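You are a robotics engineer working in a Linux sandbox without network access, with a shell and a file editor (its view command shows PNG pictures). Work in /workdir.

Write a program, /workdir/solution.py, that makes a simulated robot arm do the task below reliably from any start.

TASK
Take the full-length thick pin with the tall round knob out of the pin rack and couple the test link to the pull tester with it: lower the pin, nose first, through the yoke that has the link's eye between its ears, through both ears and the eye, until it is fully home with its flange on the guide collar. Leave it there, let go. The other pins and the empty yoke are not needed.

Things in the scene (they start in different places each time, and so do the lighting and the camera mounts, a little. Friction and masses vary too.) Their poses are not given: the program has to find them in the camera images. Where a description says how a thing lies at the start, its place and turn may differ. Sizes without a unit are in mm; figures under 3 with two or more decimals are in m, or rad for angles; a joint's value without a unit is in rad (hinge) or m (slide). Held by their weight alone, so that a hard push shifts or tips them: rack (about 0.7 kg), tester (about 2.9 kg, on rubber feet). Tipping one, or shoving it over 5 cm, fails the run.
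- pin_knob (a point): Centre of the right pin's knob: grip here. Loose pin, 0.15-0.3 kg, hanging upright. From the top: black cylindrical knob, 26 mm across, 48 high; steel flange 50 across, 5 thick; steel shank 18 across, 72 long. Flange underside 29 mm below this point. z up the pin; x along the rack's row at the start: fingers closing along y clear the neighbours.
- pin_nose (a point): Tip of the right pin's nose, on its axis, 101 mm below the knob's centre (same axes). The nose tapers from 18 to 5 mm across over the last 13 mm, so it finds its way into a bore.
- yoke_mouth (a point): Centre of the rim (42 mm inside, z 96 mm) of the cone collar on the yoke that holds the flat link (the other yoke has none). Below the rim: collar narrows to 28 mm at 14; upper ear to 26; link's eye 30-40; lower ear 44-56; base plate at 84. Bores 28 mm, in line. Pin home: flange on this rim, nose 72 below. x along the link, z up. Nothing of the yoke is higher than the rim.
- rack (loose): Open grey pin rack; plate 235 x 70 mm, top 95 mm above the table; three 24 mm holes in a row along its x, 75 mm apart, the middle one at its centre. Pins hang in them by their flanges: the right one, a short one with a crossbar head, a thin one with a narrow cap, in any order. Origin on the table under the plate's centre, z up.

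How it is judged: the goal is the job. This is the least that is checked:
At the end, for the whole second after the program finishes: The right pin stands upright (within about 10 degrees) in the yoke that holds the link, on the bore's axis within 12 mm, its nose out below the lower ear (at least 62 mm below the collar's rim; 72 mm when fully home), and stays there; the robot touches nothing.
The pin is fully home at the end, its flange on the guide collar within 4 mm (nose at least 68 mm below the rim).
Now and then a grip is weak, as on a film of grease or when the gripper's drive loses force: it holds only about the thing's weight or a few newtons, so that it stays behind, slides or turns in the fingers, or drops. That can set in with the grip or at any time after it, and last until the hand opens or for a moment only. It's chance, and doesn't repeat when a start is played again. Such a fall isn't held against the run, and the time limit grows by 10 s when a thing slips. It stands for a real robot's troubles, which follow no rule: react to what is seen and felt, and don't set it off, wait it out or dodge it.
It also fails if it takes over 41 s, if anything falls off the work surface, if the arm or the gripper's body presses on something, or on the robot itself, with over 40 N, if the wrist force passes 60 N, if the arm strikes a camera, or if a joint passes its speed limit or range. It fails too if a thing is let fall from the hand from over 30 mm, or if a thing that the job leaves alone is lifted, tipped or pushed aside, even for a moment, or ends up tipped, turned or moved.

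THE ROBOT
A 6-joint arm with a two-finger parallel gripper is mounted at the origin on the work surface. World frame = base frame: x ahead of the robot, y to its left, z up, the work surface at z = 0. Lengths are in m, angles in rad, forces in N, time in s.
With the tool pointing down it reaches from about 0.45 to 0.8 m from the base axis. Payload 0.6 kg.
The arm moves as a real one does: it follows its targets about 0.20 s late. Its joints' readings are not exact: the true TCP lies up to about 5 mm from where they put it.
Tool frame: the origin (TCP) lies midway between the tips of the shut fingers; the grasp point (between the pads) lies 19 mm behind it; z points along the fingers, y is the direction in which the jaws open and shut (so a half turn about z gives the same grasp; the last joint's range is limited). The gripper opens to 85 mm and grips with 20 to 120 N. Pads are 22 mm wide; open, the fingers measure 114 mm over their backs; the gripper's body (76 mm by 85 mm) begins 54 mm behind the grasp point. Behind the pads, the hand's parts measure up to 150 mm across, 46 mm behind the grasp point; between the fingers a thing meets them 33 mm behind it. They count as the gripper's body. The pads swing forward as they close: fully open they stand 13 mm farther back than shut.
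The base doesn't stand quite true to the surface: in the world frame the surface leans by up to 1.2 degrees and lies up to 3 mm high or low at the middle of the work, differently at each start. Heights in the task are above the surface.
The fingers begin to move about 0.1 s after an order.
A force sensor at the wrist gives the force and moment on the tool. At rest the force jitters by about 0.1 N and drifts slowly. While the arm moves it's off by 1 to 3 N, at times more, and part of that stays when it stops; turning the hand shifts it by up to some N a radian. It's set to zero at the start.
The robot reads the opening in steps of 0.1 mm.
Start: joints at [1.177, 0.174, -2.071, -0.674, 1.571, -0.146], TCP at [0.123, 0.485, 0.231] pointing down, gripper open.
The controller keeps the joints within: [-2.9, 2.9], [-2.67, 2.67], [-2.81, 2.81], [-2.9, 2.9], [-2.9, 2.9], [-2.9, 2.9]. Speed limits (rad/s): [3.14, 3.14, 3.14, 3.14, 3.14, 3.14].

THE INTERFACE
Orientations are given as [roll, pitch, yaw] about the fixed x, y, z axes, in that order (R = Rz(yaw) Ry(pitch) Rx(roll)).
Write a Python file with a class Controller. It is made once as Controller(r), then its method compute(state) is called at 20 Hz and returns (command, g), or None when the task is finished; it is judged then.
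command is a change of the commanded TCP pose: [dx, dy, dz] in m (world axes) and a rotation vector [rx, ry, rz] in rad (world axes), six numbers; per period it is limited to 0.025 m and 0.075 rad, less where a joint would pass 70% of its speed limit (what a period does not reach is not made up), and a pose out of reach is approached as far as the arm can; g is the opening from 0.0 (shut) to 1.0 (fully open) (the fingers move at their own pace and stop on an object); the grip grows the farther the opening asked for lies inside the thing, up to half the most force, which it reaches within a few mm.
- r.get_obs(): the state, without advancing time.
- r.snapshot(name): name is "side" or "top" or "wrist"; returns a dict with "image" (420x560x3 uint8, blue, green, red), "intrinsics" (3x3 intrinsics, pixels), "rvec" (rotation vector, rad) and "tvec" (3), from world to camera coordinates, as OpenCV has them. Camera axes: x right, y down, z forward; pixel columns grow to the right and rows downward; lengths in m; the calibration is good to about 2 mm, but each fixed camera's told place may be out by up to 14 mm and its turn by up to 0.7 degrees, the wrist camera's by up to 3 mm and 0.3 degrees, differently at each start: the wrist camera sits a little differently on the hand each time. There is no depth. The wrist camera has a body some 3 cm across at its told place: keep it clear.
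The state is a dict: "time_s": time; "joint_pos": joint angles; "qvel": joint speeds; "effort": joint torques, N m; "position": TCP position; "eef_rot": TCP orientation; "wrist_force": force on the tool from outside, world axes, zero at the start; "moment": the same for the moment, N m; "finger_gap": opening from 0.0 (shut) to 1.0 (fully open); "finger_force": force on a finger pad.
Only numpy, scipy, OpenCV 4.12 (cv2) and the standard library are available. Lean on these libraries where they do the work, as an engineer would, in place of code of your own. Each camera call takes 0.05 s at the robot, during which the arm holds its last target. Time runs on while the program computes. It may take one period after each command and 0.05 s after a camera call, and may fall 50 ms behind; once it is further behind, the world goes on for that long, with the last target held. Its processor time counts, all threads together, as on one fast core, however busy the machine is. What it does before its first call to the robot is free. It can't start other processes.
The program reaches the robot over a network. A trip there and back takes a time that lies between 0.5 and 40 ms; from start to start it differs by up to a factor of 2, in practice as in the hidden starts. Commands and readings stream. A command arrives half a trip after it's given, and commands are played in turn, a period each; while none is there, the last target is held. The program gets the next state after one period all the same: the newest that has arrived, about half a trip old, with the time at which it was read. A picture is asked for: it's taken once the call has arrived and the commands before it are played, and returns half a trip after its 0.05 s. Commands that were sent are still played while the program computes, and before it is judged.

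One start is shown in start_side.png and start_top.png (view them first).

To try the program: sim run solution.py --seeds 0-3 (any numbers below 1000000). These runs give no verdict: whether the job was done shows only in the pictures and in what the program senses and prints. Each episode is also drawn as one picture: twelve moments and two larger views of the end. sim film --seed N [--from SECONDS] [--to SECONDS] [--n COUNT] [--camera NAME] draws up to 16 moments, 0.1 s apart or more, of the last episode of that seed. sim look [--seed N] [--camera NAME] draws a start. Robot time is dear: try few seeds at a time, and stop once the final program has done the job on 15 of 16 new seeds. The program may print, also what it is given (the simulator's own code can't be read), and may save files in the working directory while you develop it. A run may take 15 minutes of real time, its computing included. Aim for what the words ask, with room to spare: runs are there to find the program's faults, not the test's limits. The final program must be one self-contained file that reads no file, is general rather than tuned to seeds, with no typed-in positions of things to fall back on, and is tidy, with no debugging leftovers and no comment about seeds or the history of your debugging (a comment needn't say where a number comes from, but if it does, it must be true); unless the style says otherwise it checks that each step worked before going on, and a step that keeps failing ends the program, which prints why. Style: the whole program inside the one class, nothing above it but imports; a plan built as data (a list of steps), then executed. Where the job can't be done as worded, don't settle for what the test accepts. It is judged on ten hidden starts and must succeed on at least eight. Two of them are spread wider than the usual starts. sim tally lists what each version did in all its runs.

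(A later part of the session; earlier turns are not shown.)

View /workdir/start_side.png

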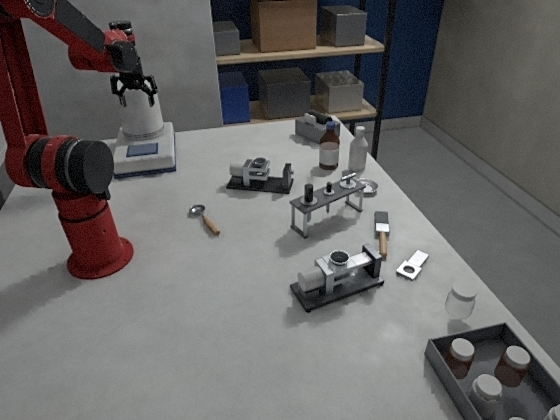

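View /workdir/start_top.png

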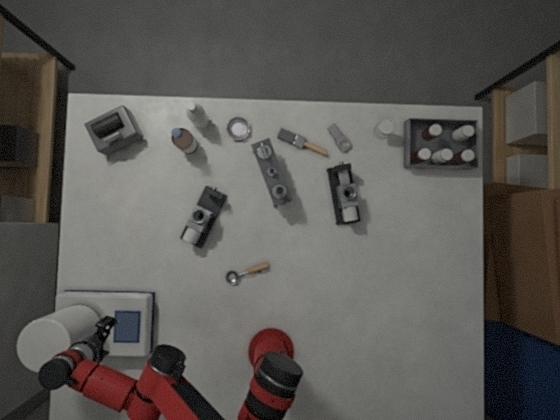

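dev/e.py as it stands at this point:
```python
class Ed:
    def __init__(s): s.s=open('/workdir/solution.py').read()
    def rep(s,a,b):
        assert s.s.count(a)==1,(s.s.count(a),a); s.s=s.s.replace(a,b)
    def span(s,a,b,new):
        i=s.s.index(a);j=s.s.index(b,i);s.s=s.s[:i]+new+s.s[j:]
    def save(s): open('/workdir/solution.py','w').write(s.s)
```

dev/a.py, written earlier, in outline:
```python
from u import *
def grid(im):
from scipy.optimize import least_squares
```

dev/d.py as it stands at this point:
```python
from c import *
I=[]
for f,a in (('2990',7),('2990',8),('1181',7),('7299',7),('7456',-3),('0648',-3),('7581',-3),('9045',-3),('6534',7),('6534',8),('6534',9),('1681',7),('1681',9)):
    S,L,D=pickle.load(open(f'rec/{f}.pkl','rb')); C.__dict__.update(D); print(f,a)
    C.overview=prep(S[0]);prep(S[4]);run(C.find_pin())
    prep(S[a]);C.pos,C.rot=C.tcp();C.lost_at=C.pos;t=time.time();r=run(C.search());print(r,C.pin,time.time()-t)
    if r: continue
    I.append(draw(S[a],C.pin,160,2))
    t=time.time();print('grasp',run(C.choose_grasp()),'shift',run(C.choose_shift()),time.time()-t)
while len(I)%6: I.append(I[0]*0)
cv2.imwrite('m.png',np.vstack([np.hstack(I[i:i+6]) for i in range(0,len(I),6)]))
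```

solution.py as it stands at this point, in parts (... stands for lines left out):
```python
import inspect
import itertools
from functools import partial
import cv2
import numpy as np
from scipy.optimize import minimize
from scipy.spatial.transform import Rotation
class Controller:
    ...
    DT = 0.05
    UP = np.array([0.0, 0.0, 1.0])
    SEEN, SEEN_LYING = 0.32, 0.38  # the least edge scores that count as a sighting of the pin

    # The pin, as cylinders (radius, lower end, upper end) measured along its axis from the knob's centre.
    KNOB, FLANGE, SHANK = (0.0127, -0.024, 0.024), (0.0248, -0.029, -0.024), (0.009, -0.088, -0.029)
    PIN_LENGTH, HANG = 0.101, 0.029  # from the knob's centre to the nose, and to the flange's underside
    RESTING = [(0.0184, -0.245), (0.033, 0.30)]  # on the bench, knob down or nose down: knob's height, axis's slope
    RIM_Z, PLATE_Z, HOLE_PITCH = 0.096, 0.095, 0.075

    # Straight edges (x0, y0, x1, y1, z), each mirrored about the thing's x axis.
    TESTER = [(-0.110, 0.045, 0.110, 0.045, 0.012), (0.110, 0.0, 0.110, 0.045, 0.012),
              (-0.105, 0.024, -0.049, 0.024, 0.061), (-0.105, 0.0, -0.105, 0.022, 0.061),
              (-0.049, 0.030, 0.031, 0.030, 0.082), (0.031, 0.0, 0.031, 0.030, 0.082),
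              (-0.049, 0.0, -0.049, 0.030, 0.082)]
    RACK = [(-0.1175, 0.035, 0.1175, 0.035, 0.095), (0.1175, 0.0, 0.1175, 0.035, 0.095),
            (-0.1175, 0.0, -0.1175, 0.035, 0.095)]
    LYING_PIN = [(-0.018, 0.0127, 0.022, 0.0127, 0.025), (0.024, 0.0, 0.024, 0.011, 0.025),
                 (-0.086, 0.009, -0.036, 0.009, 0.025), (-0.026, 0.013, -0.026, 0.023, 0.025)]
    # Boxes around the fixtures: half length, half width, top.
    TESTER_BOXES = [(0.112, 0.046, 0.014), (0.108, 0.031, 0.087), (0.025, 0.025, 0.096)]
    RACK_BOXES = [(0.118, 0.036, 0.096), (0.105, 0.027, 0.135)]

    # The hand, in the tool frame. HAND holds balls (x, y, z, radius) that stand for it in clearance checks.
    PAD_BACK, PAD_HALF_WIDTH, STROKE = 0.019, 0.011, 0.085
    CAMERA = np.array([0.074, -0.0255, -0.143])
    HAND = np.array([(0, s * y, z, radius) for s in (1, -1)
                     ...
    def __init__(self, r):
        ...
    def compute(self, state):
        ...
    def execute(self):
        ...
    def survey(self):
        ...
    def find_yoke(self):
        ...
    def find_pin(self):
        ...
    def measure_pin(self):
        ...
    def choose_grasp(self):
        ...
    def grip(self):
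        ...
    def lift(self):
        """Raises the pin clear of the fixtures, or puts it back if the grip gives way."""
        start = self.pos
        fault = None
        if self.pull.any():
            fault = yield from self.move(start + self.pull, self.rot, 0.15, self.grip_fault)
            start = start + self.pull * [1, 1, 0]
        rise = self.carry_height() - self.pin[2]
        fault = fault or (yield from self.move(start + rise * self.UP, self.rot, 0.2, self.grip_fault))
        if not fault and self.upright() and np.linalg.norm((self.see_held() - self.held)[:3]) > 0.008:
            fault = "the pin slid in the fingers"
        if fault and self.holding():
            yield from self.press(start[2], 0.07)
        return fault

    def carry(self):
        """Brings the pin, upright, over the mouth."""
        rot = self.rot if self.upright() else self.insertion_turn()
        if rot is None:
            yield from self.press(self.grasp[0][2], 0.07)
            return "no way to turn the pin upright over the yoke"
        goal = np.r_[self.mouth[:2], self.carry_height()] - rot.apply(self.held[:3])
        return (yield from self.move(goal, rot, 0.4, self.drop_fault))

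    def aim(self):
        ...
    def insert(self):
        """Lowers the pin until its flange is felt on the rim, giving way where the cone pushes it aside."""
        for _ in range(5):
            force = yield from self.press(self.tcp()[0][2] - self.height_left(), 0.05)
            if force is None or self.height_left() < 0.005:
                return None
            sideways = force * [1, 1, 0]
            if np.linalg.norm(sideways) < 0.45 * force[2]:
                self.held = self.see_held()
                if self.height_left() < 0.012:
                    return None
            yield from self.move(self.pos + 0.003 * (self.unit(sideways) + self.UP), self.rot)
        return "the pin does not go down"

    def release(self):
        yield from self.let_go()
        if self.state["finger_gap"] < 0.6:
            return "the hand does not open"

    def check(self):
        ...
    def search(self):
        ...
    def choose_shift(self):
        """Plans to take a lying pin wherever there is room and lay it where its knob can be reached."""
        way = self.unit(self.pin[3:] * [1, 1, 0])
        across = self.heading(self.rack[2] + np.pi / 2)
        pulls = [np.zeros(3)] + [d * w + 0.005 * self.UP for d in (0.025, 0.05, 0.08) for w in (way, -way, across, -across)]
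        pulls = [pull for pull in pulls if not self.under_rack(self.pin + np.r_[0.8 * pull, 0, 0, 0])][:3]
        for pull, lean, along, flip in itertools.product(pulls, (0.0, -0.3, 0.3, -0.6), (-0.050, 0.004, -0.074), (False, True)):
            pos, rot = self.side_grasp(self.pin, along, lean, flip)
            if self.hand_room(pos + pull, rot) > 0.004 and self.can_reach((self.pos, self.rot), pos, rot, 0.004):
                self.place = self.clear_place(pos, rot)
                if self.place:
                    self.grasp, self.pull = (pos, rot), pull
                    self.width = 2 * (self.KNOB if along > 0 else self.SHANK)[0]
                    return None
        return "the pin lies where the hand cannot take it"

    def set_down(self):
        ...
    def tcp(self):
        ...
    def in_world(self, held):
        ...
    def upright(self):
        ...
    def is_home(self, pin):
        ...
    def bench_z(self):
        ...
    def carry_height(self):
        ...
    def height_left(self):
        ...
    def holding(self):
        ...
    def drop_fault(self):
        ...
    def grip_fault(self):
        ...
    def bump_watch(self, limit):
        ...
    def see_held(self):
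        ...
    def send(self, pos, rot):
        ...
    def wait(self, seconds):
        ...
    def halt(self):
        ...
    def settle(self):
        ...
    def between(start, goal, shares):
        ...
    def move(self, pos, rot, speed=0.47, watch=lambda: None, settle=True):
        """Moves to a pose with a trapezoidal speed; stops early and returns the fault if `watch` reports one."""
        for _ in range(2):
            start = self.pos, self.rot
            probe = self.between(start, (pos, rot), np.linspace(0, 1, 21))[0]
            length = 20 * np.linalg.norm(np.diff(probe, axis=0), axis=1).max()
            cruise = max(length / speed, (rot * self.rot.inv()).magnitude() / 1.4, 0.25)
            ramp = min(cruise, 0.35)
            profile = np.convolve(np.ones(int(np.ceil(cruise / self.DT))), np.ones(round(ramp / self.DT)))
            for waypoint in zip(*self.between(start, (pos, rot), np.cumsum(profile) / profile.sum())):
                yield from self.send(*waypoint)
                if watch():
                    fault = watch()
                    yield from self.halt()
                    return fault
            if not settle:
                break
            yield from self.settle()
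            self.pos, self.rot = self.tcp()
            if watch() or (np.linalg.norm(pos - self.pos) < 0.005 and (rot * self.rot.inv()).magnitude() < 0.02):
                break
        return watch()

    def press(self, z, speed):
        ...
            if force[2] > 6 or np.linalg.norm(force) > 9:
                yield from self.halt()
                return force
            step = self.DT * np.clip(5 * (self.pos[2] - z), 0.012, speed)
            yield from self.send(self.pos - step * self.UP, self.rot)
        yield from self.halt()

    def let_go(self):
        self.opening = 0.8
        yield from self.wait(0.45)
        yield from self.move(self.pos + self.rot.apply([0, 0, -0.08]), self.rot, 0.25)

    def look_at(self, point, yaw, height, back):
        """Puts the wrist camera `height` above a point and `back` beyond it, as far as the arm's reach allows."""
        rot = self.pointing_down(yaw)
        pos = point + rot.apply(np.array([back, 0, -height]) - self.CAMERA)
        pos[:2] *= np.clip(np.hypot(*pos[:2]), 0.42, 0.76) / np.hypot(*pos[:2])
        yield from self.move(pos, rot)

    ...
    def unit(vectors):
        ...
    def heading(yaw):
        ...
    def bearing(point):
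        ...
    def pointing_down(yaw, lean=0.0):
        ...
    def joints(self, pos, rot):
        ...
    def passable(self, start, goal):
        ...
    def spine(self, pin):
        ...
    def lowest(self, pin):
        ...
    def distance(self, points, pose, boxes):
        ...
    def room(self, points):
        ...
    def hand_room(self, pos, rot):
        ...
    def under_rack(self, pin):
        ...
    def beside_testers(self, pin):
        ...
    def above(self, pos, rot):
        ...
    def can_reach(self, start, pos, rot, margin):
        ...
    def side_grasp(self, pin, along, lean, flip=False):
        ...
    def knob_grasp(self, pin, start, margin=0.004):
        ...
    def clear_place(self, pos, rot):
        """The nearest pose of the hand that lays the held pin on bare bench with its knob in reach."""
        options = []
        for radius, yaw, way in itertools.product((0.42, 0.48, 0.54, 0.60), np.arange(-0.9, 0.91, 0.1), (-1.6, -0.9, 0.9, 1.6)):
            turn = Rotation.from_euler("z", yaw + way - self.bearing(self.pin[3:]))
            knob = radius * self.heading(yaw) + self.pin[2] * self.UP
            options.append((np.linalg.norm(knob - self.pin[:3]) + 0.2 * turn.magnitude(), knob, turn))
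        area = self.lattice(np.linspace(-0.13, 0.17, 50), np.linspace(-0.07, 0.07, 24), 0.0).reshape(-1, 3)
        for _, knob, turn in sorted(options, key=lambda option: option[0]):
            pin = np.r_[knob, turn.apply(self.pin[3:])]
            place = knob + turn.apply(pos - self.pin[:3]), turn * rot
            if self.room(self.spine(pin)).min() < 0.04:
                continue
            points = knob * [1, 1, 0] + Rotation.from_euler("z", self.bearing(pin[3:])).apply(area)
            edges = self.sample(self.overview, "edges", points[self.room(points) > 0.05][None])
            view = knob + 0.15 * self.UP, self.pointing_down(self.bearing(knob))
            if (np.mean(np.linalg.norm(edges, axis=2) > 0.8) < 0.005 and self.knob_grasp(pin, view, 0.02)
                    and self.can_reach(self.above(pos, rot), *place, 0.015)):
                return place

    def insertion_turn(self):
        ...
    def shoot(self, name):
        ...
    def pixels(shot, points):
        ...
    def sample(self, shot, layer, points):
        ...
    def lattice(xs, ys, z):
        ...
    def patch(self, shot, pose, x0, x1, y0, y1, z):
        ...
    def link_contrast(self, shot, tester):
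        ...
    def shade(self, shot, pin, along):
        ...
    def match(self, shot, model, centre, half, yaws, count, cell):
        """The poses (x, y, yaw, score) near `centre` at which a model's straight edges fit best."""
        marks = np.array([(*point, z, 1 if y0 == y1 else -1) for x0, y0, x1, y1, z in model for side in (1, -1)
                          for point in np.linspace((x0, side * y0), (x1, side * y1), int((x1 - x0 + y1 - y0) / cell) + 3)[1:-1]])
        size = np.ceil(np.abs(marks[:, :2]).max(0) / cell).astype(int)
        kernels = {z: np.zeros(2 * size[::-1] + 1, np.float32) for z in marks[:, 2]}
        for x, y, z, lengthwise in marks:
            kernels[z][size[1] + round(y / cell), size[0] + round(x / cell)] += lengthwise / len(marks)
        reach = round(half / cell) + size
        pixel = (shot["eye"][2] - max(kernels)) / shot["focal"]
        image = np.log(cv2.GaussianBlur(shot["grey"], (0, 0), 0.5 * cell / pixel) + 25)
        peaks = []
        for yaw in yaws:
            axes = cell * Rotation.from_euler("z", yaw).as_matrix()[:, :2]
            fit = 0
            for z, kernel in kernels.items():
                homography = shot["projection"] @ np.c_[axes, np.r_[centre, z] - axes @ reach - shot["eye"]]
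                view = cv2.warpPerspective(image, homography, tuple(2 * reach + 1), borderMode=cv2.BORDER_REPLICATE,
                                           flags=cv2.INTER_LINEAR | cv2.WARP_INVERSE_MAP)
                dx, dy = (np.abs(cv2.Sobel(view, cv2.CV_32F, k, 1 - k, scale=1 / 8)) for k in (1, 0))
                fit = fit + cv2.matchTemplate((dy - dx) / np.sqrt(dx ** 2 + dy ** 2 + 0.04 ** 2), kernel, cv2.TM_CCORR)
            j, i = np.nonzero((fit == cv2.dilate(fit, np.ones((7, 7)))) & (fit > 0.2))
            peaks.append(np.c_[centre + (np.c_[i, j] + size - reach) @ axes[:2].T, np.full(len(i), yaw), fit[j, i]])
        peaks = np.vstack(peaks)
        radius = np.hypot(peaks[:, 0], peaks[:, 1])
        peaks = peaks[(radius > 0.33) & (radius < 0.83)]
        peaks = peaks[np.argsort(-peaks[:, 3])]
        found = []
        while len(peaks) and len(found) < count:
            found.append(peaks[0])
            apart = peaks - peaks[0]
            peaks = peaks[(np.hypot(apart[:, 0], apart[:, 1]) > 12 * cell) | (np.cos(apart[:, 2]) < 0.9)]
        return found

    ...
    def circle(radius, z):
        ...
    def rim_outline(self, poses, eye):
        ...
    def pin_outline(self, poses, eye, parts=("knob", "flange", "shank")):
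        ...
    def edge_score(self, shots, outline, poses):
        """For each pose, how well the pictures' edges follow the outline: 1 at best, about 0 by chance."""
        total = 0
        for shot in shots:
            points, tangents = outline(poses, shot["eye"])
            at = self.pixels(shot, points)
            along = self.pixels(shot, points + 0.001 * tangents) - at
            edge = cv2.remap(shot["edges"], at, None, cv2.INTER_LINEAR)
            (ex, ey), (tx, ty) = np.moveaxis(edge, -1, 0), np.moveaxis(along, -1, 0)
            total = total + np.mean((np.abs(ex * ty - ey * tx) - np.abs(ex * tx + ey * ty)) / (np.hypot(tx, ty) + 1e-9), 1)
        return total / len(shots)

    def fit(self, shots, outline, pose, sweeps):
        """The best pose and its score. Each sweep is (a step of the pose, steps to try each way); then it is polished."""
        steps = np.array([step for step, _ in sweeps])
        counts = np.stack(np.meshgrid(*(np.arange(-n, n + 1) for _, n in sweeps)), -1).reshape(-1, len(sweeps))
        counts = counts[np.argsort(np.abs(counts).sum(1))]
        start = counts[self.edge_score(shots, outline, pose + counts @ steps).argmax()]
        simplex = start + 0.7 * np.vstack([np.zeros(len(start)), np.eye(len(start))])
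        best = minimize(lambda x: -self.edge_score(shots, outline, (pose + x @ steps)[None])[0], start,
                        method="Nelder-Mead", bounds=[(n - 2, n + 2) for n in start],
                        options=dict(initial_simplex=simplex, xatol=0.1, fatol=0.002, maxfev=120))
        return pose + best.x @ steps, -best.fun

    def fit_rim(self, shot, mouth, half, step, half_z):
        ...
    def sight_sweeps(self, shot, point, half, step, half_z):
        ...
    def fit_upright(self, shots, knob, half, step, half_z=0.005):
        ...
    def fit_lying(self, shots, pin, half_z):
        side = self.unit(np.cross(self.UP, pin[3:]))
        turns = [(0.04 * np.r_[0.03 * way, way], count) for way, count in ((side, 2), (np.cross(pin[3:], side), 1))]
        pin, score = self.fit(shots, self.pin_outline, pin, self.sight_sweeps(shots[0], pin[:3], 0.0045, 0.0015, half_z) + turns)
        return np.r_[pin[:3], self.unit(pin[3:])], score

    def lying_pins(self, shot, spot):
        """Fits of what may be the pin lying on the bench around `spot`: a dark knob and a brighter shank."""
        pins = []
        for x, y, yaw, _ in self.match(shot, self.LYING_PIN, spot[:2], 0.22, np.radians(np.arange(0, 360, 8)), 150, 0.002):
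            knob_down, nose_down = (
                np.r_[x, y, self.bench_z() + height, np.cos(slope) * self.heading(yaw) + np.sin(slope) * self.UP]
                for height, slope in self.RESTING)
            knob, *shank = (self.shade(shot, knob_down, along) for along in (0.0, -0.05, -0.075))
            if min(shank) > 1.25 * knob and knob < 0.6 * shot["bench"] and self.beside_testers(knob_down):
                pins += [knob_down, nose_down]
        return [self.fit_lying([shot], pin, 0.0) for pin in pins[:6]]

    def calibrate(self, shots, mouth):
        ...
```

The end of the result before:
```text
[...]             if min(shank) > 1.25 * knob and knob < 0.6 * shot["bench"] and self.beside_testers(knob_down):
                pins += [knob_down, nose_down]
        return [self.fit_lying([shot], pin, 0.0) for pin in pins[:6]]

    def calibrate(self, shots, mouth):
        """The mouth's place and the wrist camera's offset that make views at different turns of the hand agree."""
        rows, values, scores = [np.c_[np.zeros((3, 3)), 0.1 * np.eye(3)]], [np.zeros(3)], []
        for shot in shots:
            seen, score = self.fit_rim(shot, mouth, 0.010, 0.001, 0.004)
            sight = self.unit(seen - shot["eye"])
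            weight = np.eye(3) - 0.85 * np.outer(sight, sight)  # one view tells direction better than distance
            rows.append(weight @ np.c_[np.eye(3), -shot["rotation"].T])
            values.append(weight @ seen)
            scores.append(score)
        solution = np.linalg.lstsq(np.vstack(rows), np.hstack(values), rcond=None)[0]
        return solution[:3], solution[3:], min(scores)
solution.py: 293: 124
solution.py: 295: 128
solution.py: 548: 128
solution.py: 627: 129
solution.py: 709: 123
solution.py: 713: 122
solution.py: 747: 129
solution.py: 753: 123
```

```bash
cd /workdir/dev; cat > edit15.py <<'E'
from e import Ed
e=Ed()
e.rep('''                if watch():
                    fault = watch()
''','''                if fault := watch():
''')
e.rep("yield from self.press(start[2], 0.07)","yield from self.put_back(start[2])")
e.rep("yield from self.press(self.grasp[0][2], 0.07)","yield from self.put_back(self.grasp[0][2])")
e.span("    def let_go","    def look_at",'''    def give_way(self, force):
        yield from self.move(self.pos + 0.003 * (self.unit(force * [1, 1, 0]) + self.UP), self.rot)

    def put_back(self, z):
        """Lowers the held pin to where it was taken, at TCP height z."""
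        for _ in range(3):
            force = yield from self.press(z, 0.06)
            if force is None or self.pos[2] < z + 0.02:
                break
            yield from self.give_way(force)

''')
e.rep('''        yield from self.let_go()
        if self.state["finger_gap"] < 0.6:
            return "the hand does not open"
''','''        self.opening = 0.8
        yield from self.wait(0.45)
        if self.state["finger_gap"] < 0.55:
            return "the hand does not open"
        yield from self.move(self.pos + self.rot.apply([0, 0, -0.08]), self.rot, 0.25)
''')
e.rep('''            sideways = force * [1, 1, 0]
            if np.linalg.norm(sideways) < 0.45 * force[2]:
''','''            if np.hypot(*force[:2]) < 0.45 * force[2]:  # stopped from below: the pin may have slid in the fingers
''')
e.rep("            yield from self.move(self.pos + 0.003 * (self.unit(sideways) + self.UP), self.rot)\n","            yield from self.give_way(force)\n")
e.rep('''        pulls = [np.zeros(3)] + [d * w + 0.005 * self.UP for d in (0.025, 0.05, 0.08) for w in (way, -way, across, -across)]
''','''        pulls = [np.zeros(3)] + [length * direction + 0.005 * self.UP for length in (0.025, 0.05, 0.08)
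                                 for direction in (way, -way, across, -across)]
''')
e.rep('''        for pull, lean, along, flip in itertools.product(pulls, (0.0, -0.3, 0.3, -0.6), (-0.050, 0.004, -0.074), (False, True)):
''','''        leans, spots = (0.0, -0.3, 0.3, -0.6), (-0.050, 0.004, -0.074)
        for pull, lean, along, flip in itertools.product(pulls, leans, spots, (False, True)):
''')
e.rep('''        for radius, yaw, way in itertools.product((0.42, 0.48, 0.54, 0.60), np.arange(-0.9, 0.91, 0.1), (-1.6, -0.9, 0.9, 1.6)):
''','''        radii, bearings, ways = (0.42, 0.48, 0.54, 0.60), np.arange(-0.9, 0.91, 0.1), (-1.6, -0.9, 0.9, 1.6)
        for radius, yaw, way in itertools.product(radii, bearings, ways):
''')
e.rep('''        marks = np.array([(*point, z, 1 if y0 == y1 else -1) for x0, y0, x1, y1, z in model for side in (1, -1)
                          for point in np.linspace((x0, side * y0), (x1, side * y1), int((x1 - x0 + y1 - y0) / cell) + 3)[1:-1]])
''','''        marks = np.array([(x, side * y, z, 1 if y0 == y1 else -1) for x0, y0, x1, y1, z in model for side in (1, -1)
                          for x, y in np.linspace((x0, y0), (x1, y1), int((x1 - x0 + y1 - y0) / cell) + 3)[1:-1]])
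''')
e.rep('''            total = total + np.mean((np.abs(ex * ty - ey * tx) - np.abs(ex * tx + ey * ty)) / (np.hypot(tx, ty) + 1e-9), 1)
''','''            agreement = (np.abs(ex * ty - ey * tx) - np.abs(ex * tx + ey * ty)) / (np.hypot(tx, ty) + 1e-9)
            total = total + agreement.mean(1)
''')
e.rep('"""The best pose and its score. Each sweep is (a step of the pose, steps to try each way); then it is polished."""','"""The best pose and its score, from a grid and a polish. A sweep is (a step of the pose, steps each way)."""')
e.rep('''        pin, score = self.fit(shots, self.pin_outline, pin, self.sight_sweeps(shots[0], pin[:3], 0.0045, 0.0015, half_z) + turns)
''','''        sweeps = self.sight_sweeps(shots[0], pin[:3], 0.0045, 0.0015, half_z) + turns
        pin, score = self.fit(shots, self.pin_outline, pin, sweeps)
''')
e.rep('''        for x, y, yaw, _ in self.match(shot, self.LYING_PIN, spot[:2], 0.22, np.radians(np.arange(0, 360, 8)), 150, 0.002):
''','''        found = self.match(shot, self.LYING_PIN, spot[:2], 0.22, np.radians(np.arange(0, 360, 8)), 150, 0.002)
        for x, y, yaw, _ in found:
''')
e.rep("        # Straight edges" if 0 else "    # Boxes around","\n    # Boxes around")
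e.rep("(x0, y0, x1, y1, z), each mirrored about the thing's x axis.","(x0, y0, x1, y1, z), each mirrored about the thing's x axis.")
e.save()
E
python3 edit15.py; python3 d.py | grep -c None; cd ..; awk 'length>120' solution.py; sed -n 283,400p solution.py; sim run solution.py --seeds 100-105
```

```text
1
        fits = [self.fit_upright([shot], knob, 0.006, 0.0015) for knob in (self.slot, self.mouth + self.HANG * self.UP)]
        fits = [fit for fit in fits if fit[1] > self.SEEN]
        if all(score < 0.45 for _, score in fits):
            fits += [fit for fit in self.lying_pins(shot, spot) if fit[1] > self.SEEN_LYING]
        if not fits:
            return "the pin is not in sight"
        self.pin = max(fits, key=lambda fit: fit[1])[0]

    def choose_shift(self):
        """Plans to take a lying pin wherever there is room and lay it where its knob can be reached."""
        way = self.unit(self.pin[3:] * [1, 1, 0])
        across = self.heading(self.rack[2] + np.pi / 2)
        pulls = [np.zeros(3)] + [length * direction + 0.005 * self.UP for length in (0.025, 0.05, 0.08)
                                 for direction in (way, -way, across, -across)]
        pulls = [pull for pull in pulls if not self.under_rack(self.pin + np.r_[0.8 * pull, 0, 0, 0])][:3]
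        leans, spots = (0.0, -0.3, 0.3, -0.6), (-0.050, 0.004, -0.074)
        for pull, lean, along, flip in itertools.product(pulls, leans, spots, (False, True)):
            pos, rot = self.side_grasp(self.pin, along, lean, flip)
            if self.hand_room(pos + pull, rot) > 0.004 and self.can_reach((self.pos, self.rot), pos, rot, 0.004):
                self.place = self.clear_place(pos, rot)
                if self.place:
                    self.grasp, self.pull = (pos, rot), pull
                    self.width = 2 * (self.KNOB if along > 0 else self.SHANK)[0]
                    return None
        return "the pin lies where the hand cannot take it"

    def set_down(self):
        pos, rot = self.place
        fault = yield from self.move(np.r_[pos[:2], self.pos[2]], rot, 0.45, self.drop_fault)
        fault = fault or (yield from self.move(pos + 0.02 * self.UP, rot, 0.3, self.drop_fault, settle=False))
        if not fault:
            yield from self.press(pos[2] + 0.003, 0.04)
            self.lost_at = pos
        return fault

    # ------------------------------------------------------------------ what is known and felt

    def tcp(self):
        return np.array(self.state["position"]), Rotation.from_euler("xyz", self.state["eef_rot"])

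    def in_world(self, held):
        pos, rot = self.tcp()
        return np.r_[pos + rot.apply(held[:3]), rot.apply(held[3:])]

    def upright(self):
        return self.pin[5] > 0.9

    def is_home(self, pin):
        error = pin[:3] - self.mouth - self.HANG * self.UP
        return pin[5] > 0.9 and np.hypot(*error[:2]) < 0.009 and abs(error[2]) < 0.007

    def bench_z(self):
        return (self.mouth[2] - self.RIM_Z + self.slot[2] - self.HANG - self.PLATE_Z) / 2

    def carry_height(self):
        """The knob's height with the nose clear of the rack's other pins."""
        return self.bench_z() + self.RACK_BOXES[-1][2] + 0.005 + self.PIN_LENGTH

    def height_left(self):
        return self.in_world(self.held)[2] - self.HANG - self.mouth[2]

    def holding(self):
        return abs(self.state["finger_gap"] * self.STROKE - self.width) < 0.004

    def drop_fault(self):
        if not self.holding():
            self.lost_at = self.pos
            return "the pin slipped out"

    def grip_fault(self):
        return self.drop_fault() or ("the grip is weak" if self.state["finger_force"] < 30 else None)

    def bump_watch(self, limit):
        zero = np.array(self.state["wrist_force"])
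        return lambda: "bump" if np.linalg.norm(self.state["wrist_force"] - zero) > limit else None

    def see_held(self):
        """The held pin's pose in the tool frame, allowing for a slide along its axis or a turn between the pads."""
        shot = self.shoot("wrist")
        pos, rot = self.tcp()
        pivot = np.array([0, 0, -self.PAD_BACK])
        turns = [0.0] if self.upright() else np.arange(-0.24, 0.25, 0.02)
        nudges = itertools.product((0, -0.001, 0.001), (0, -0.001, 0.001) if self.upright() else (0,))
        slide, turn, x, y = np.array([(slide, turn, *nudge) for nudge in nudges for turn in turns
                                      for slide in np.arange(-0.006, 0.036, 0.001)]).T
        turned = Rotation.from_rotvec(np.outer(turn, [0, 1, 0]))
        axes = turned.apply(self.held[3:])
        knobs = pivot + turned.apply(self.held[:3] - pivot) - slide[:, None] * axes
        seen = np.c_[pos + rot.apply(knobs + np.c_[x, y, 0 * x]), rot.apply(axes)]
        scores = self.edge_score([shot], self.pin_outline, seen)
        unmoved = scores[(np.abs(slide) < 0.0035) & (np.abs(turn) < 0.01)].max()
        return np.c_[knobs, axes][scores.argmax()] if scores.max() > unmoved + 0.07 else self.held

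    # ------------------------------------------------------------------ motion

    def send(self, pos, rot):
        command = np.r_[pos - self.pos, (rot * self.rot.inv()).as_rotvec()]
        self.pos, self.rot = pos, rot
        yield command, self.opening

    def wait(self, seconds):
        for _ in range(round(seconds / self.DT)):
            yield from self.send(self.pos, self.rot)

    def halt(self):
        """Takes back the part of the motion that the lagging arm has not made yet."""
        pos = self.tcp()[0]
        while np.linalg.norm(pos - self.pos) > 1e-6:
            step = pos - self.pos
            yield from self.send(self.pos + step * min(1, 0.02 / np.linalg.norm(step)), self.rot)

    def settle(self):
        yield from self.wait(0.25)
        for _ in range(12):
            if np.abs(self.state["qvel"]).max() < 0.012:
                break
            yield from self.wait(self.DT)

seed 100: ran (19.57 s, 0.84 s of it while the program computed)
  peaks (forces smoothed over 0.04 s; joint_speed as a share of its limit): {'wrist_N': 8.49, 'joint_speed': 0.45}
  printed:
      0.1 s  survey: done
      6.1 s  find yoke: done
      7.7 s  find pin: done
      8.9 s  measure pin: done
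      8.9 s  choose grasp: done
     10.7 s  grip: done
     12.0 s  lift: done
     13.5 s  carry: done
     13.5 s  aim: done
     16.8 s  insert: done
     18.2 s  release: done
     18.2 s  check: done
    The pin is home.
seed 101: ran (22.59 s, 0.82 s of it while the program computed)
  peaks (forces smoothed over 0.04 s; joint_speed as a share of its limit): {'wrist_N': 7.67, 'joint_speed': 0.44}
  printed:
      0.1 s  survey: done
      8.6 s  find yoke: done
     10.5 s  find pin: done
     11.6 s  measure pin: done
     11.6 s  choose grasp: done
     13.3 s  grip: done
     14.6 s  lift: done
     16.7 s  carry: done
     16.7 s  aim: done
     19.7 s  insert: done
     21.2 s  release: done
     21.2 s  check: done
    The pin is home.
seed 102: ran (20.54 s, 0.92 s of it while the program computed)
  peaks (forces smoothed over 0.04 s; joint_speed as a share of its limit): {'wrist_N': 8.7, 'joint_speed': 0.44}
  printed:
      0.1 s  survey: done
      6.2 s  find yoke: done
      8.1 s  find pin: done
      9.4 s  measure pin: done
      9.4 s  choose grasp: done
     11.2 s  grip: done
     12.6 s  lift: done
     14.5 s  carry: done
     14.5 s  aim: done
     17.7 s  insert: done
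     19.2 s  release: done
     19.2 s  check: done
    The pin is home.
seed 103: ran (32.97 s, 3.54 s of it while the program computed)
  peaks (forces smoothed over 0.04 s; joint_speed as a share of its limit): {'wrist_N': 4.6, 'joint_speed': 0.64}
  printed:
      0.1 s  survey: done
      8.3 s  find yoke: done
      9.9 s  find pin: done
     11.1 s  measure pin: done
     11.1 s  choose grasp: done
     12.9 s  grip: done
     14.3 s  lift: done
     16.1 s  carry: done
     16.1 s  aim: done
     19.4 s  insert: done
     20.8 s  release: done
     20.8 s  check: the pin is not seen on the rim
     22.0 s  search: done
     24.0 s  measure pin: the two views of the pin disagree
     25.7 s  search: the pin is not in sight
     27.7 s  search: the pin is not in sight
     29.4 s  search: the pin is not in sight
     31.2 s  search: the pin is not in sight
    Giving up at 'search': the pin is not in sight.
seed 104: ran (19.03 s, 0.72 s of it while the program computed)
  peaks (forces smoothed over 0.04 s; joint_speed as a share of its limit): {'wrist_N': 9.47, 'joint_speed': 0.55}
  printed:
      0.1 s  survey: done
      5.9 s  find yoke: done
      7.5 s  find pin: done
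      8.7 s  measure pin: done
      8.7 s  choose grasp: done
     10.4 s  grip: done
     11.8 s  lift: done
     13.2 s  carry: done
     13.2 s  aim: done
     16.2 s  insert: done
     17.7 s  release: done
     17.7 s  check: done
    The pin is home.
seed 105: ran (19.47 s, 0.55 s of it while the program computed)
  peaks (forces smoothed over 0.04 s; joint_speed as a share of its limit): {'wrist_N': 6.7, 'joint_speed': 0.43}
  printed:
      0.1 s  survey: done
      5.7 s  find yoke: done
      7.3 s  find pin: done
      8.5 s  measure pin: done
      8.5 s  choose grasp: done
     10.3 s  grip: done
     11.7 s  lift: done
     13.4 s  carry: done
     13.4 s  aim: done
     16.6 s  insert: done
     18.1 s  release: done
     18.1 s  check: done
    The pin is home.
seed 100 drawn, picture: /workdir/pics/film_26_100.png
seed 101 drawn, picture: /workdir/pics/film_26_101.png
seed 102 drawn, picture: /workdir/pics/film_26_102.png
seed 103 drawn, picture: /workdir/pics/film_26_103.png
seed 104 drawn, picture: /workdir/pics/film_26_104.png
seed 105 drawn, picture: /workdir/pics/film_26_105.png
6 run
Traceback (most recent call last):
  File "/workdir/dev/d.py", line 9, in <module>
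    t=time.time();print('grasp',run(C.choose_grasp()),'shift',run(C.choose_shift()),time.time()-t)
                                ~~~^^^^^^^^^^^^^^^^^^
  File "/workdir/dev/c.py", line 15, in run
    while 1: next(g)
             ~~~~^^^
TypeError: 'str' object is not an iterator
```

View /workdir/pics/film_26_103.png

```bash
cd /workdir; sim film --seed 103 --from 15.8 --to 21.3 --n 12 --camera wrist
```

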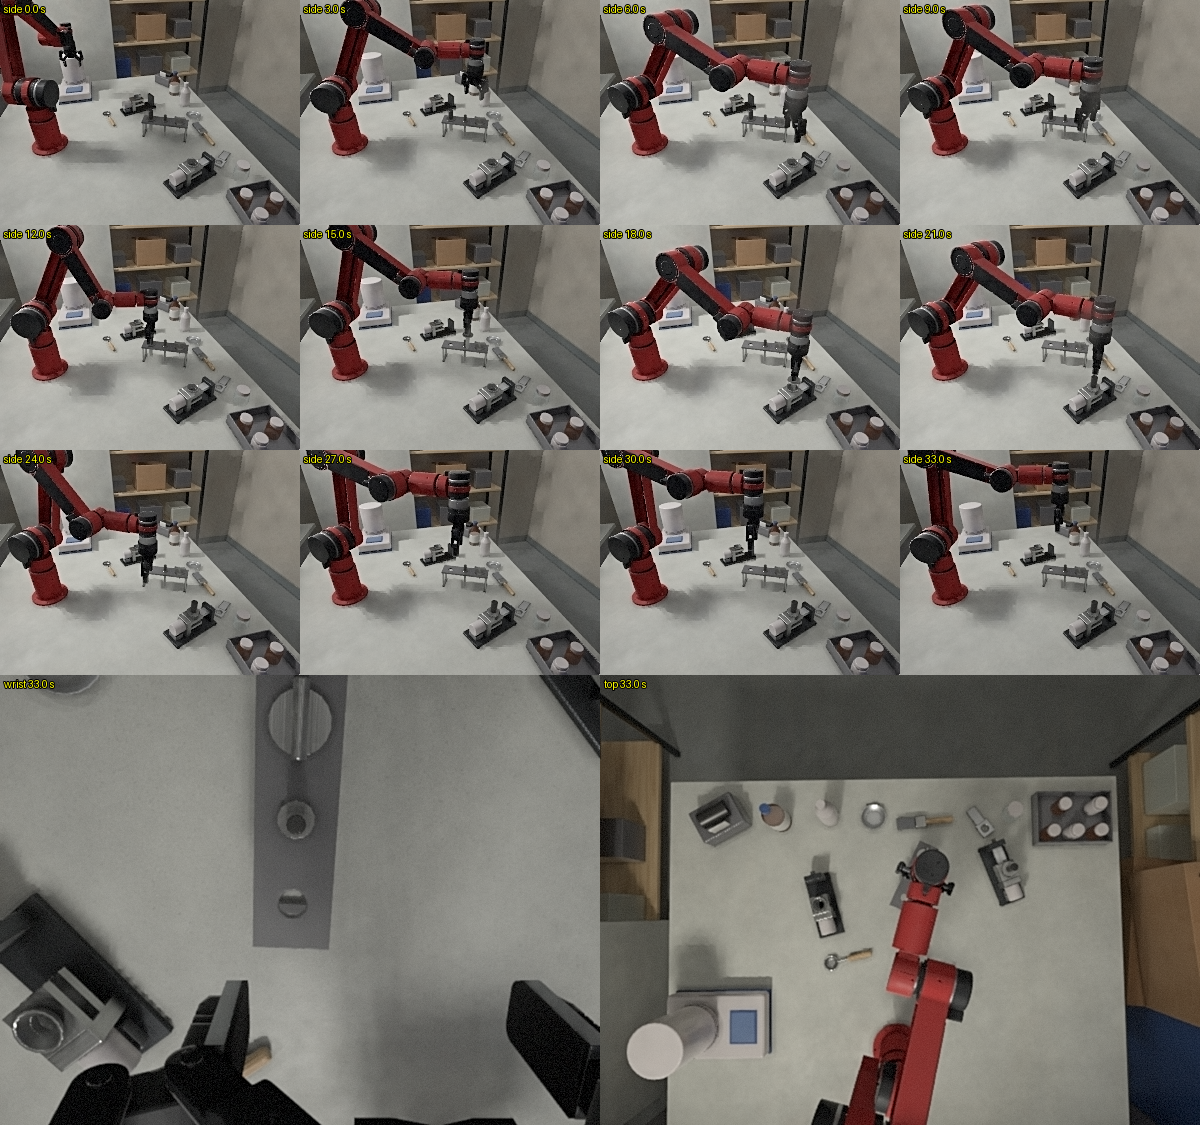

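```text
picture: /workdir/pics/part_1_103.png
```

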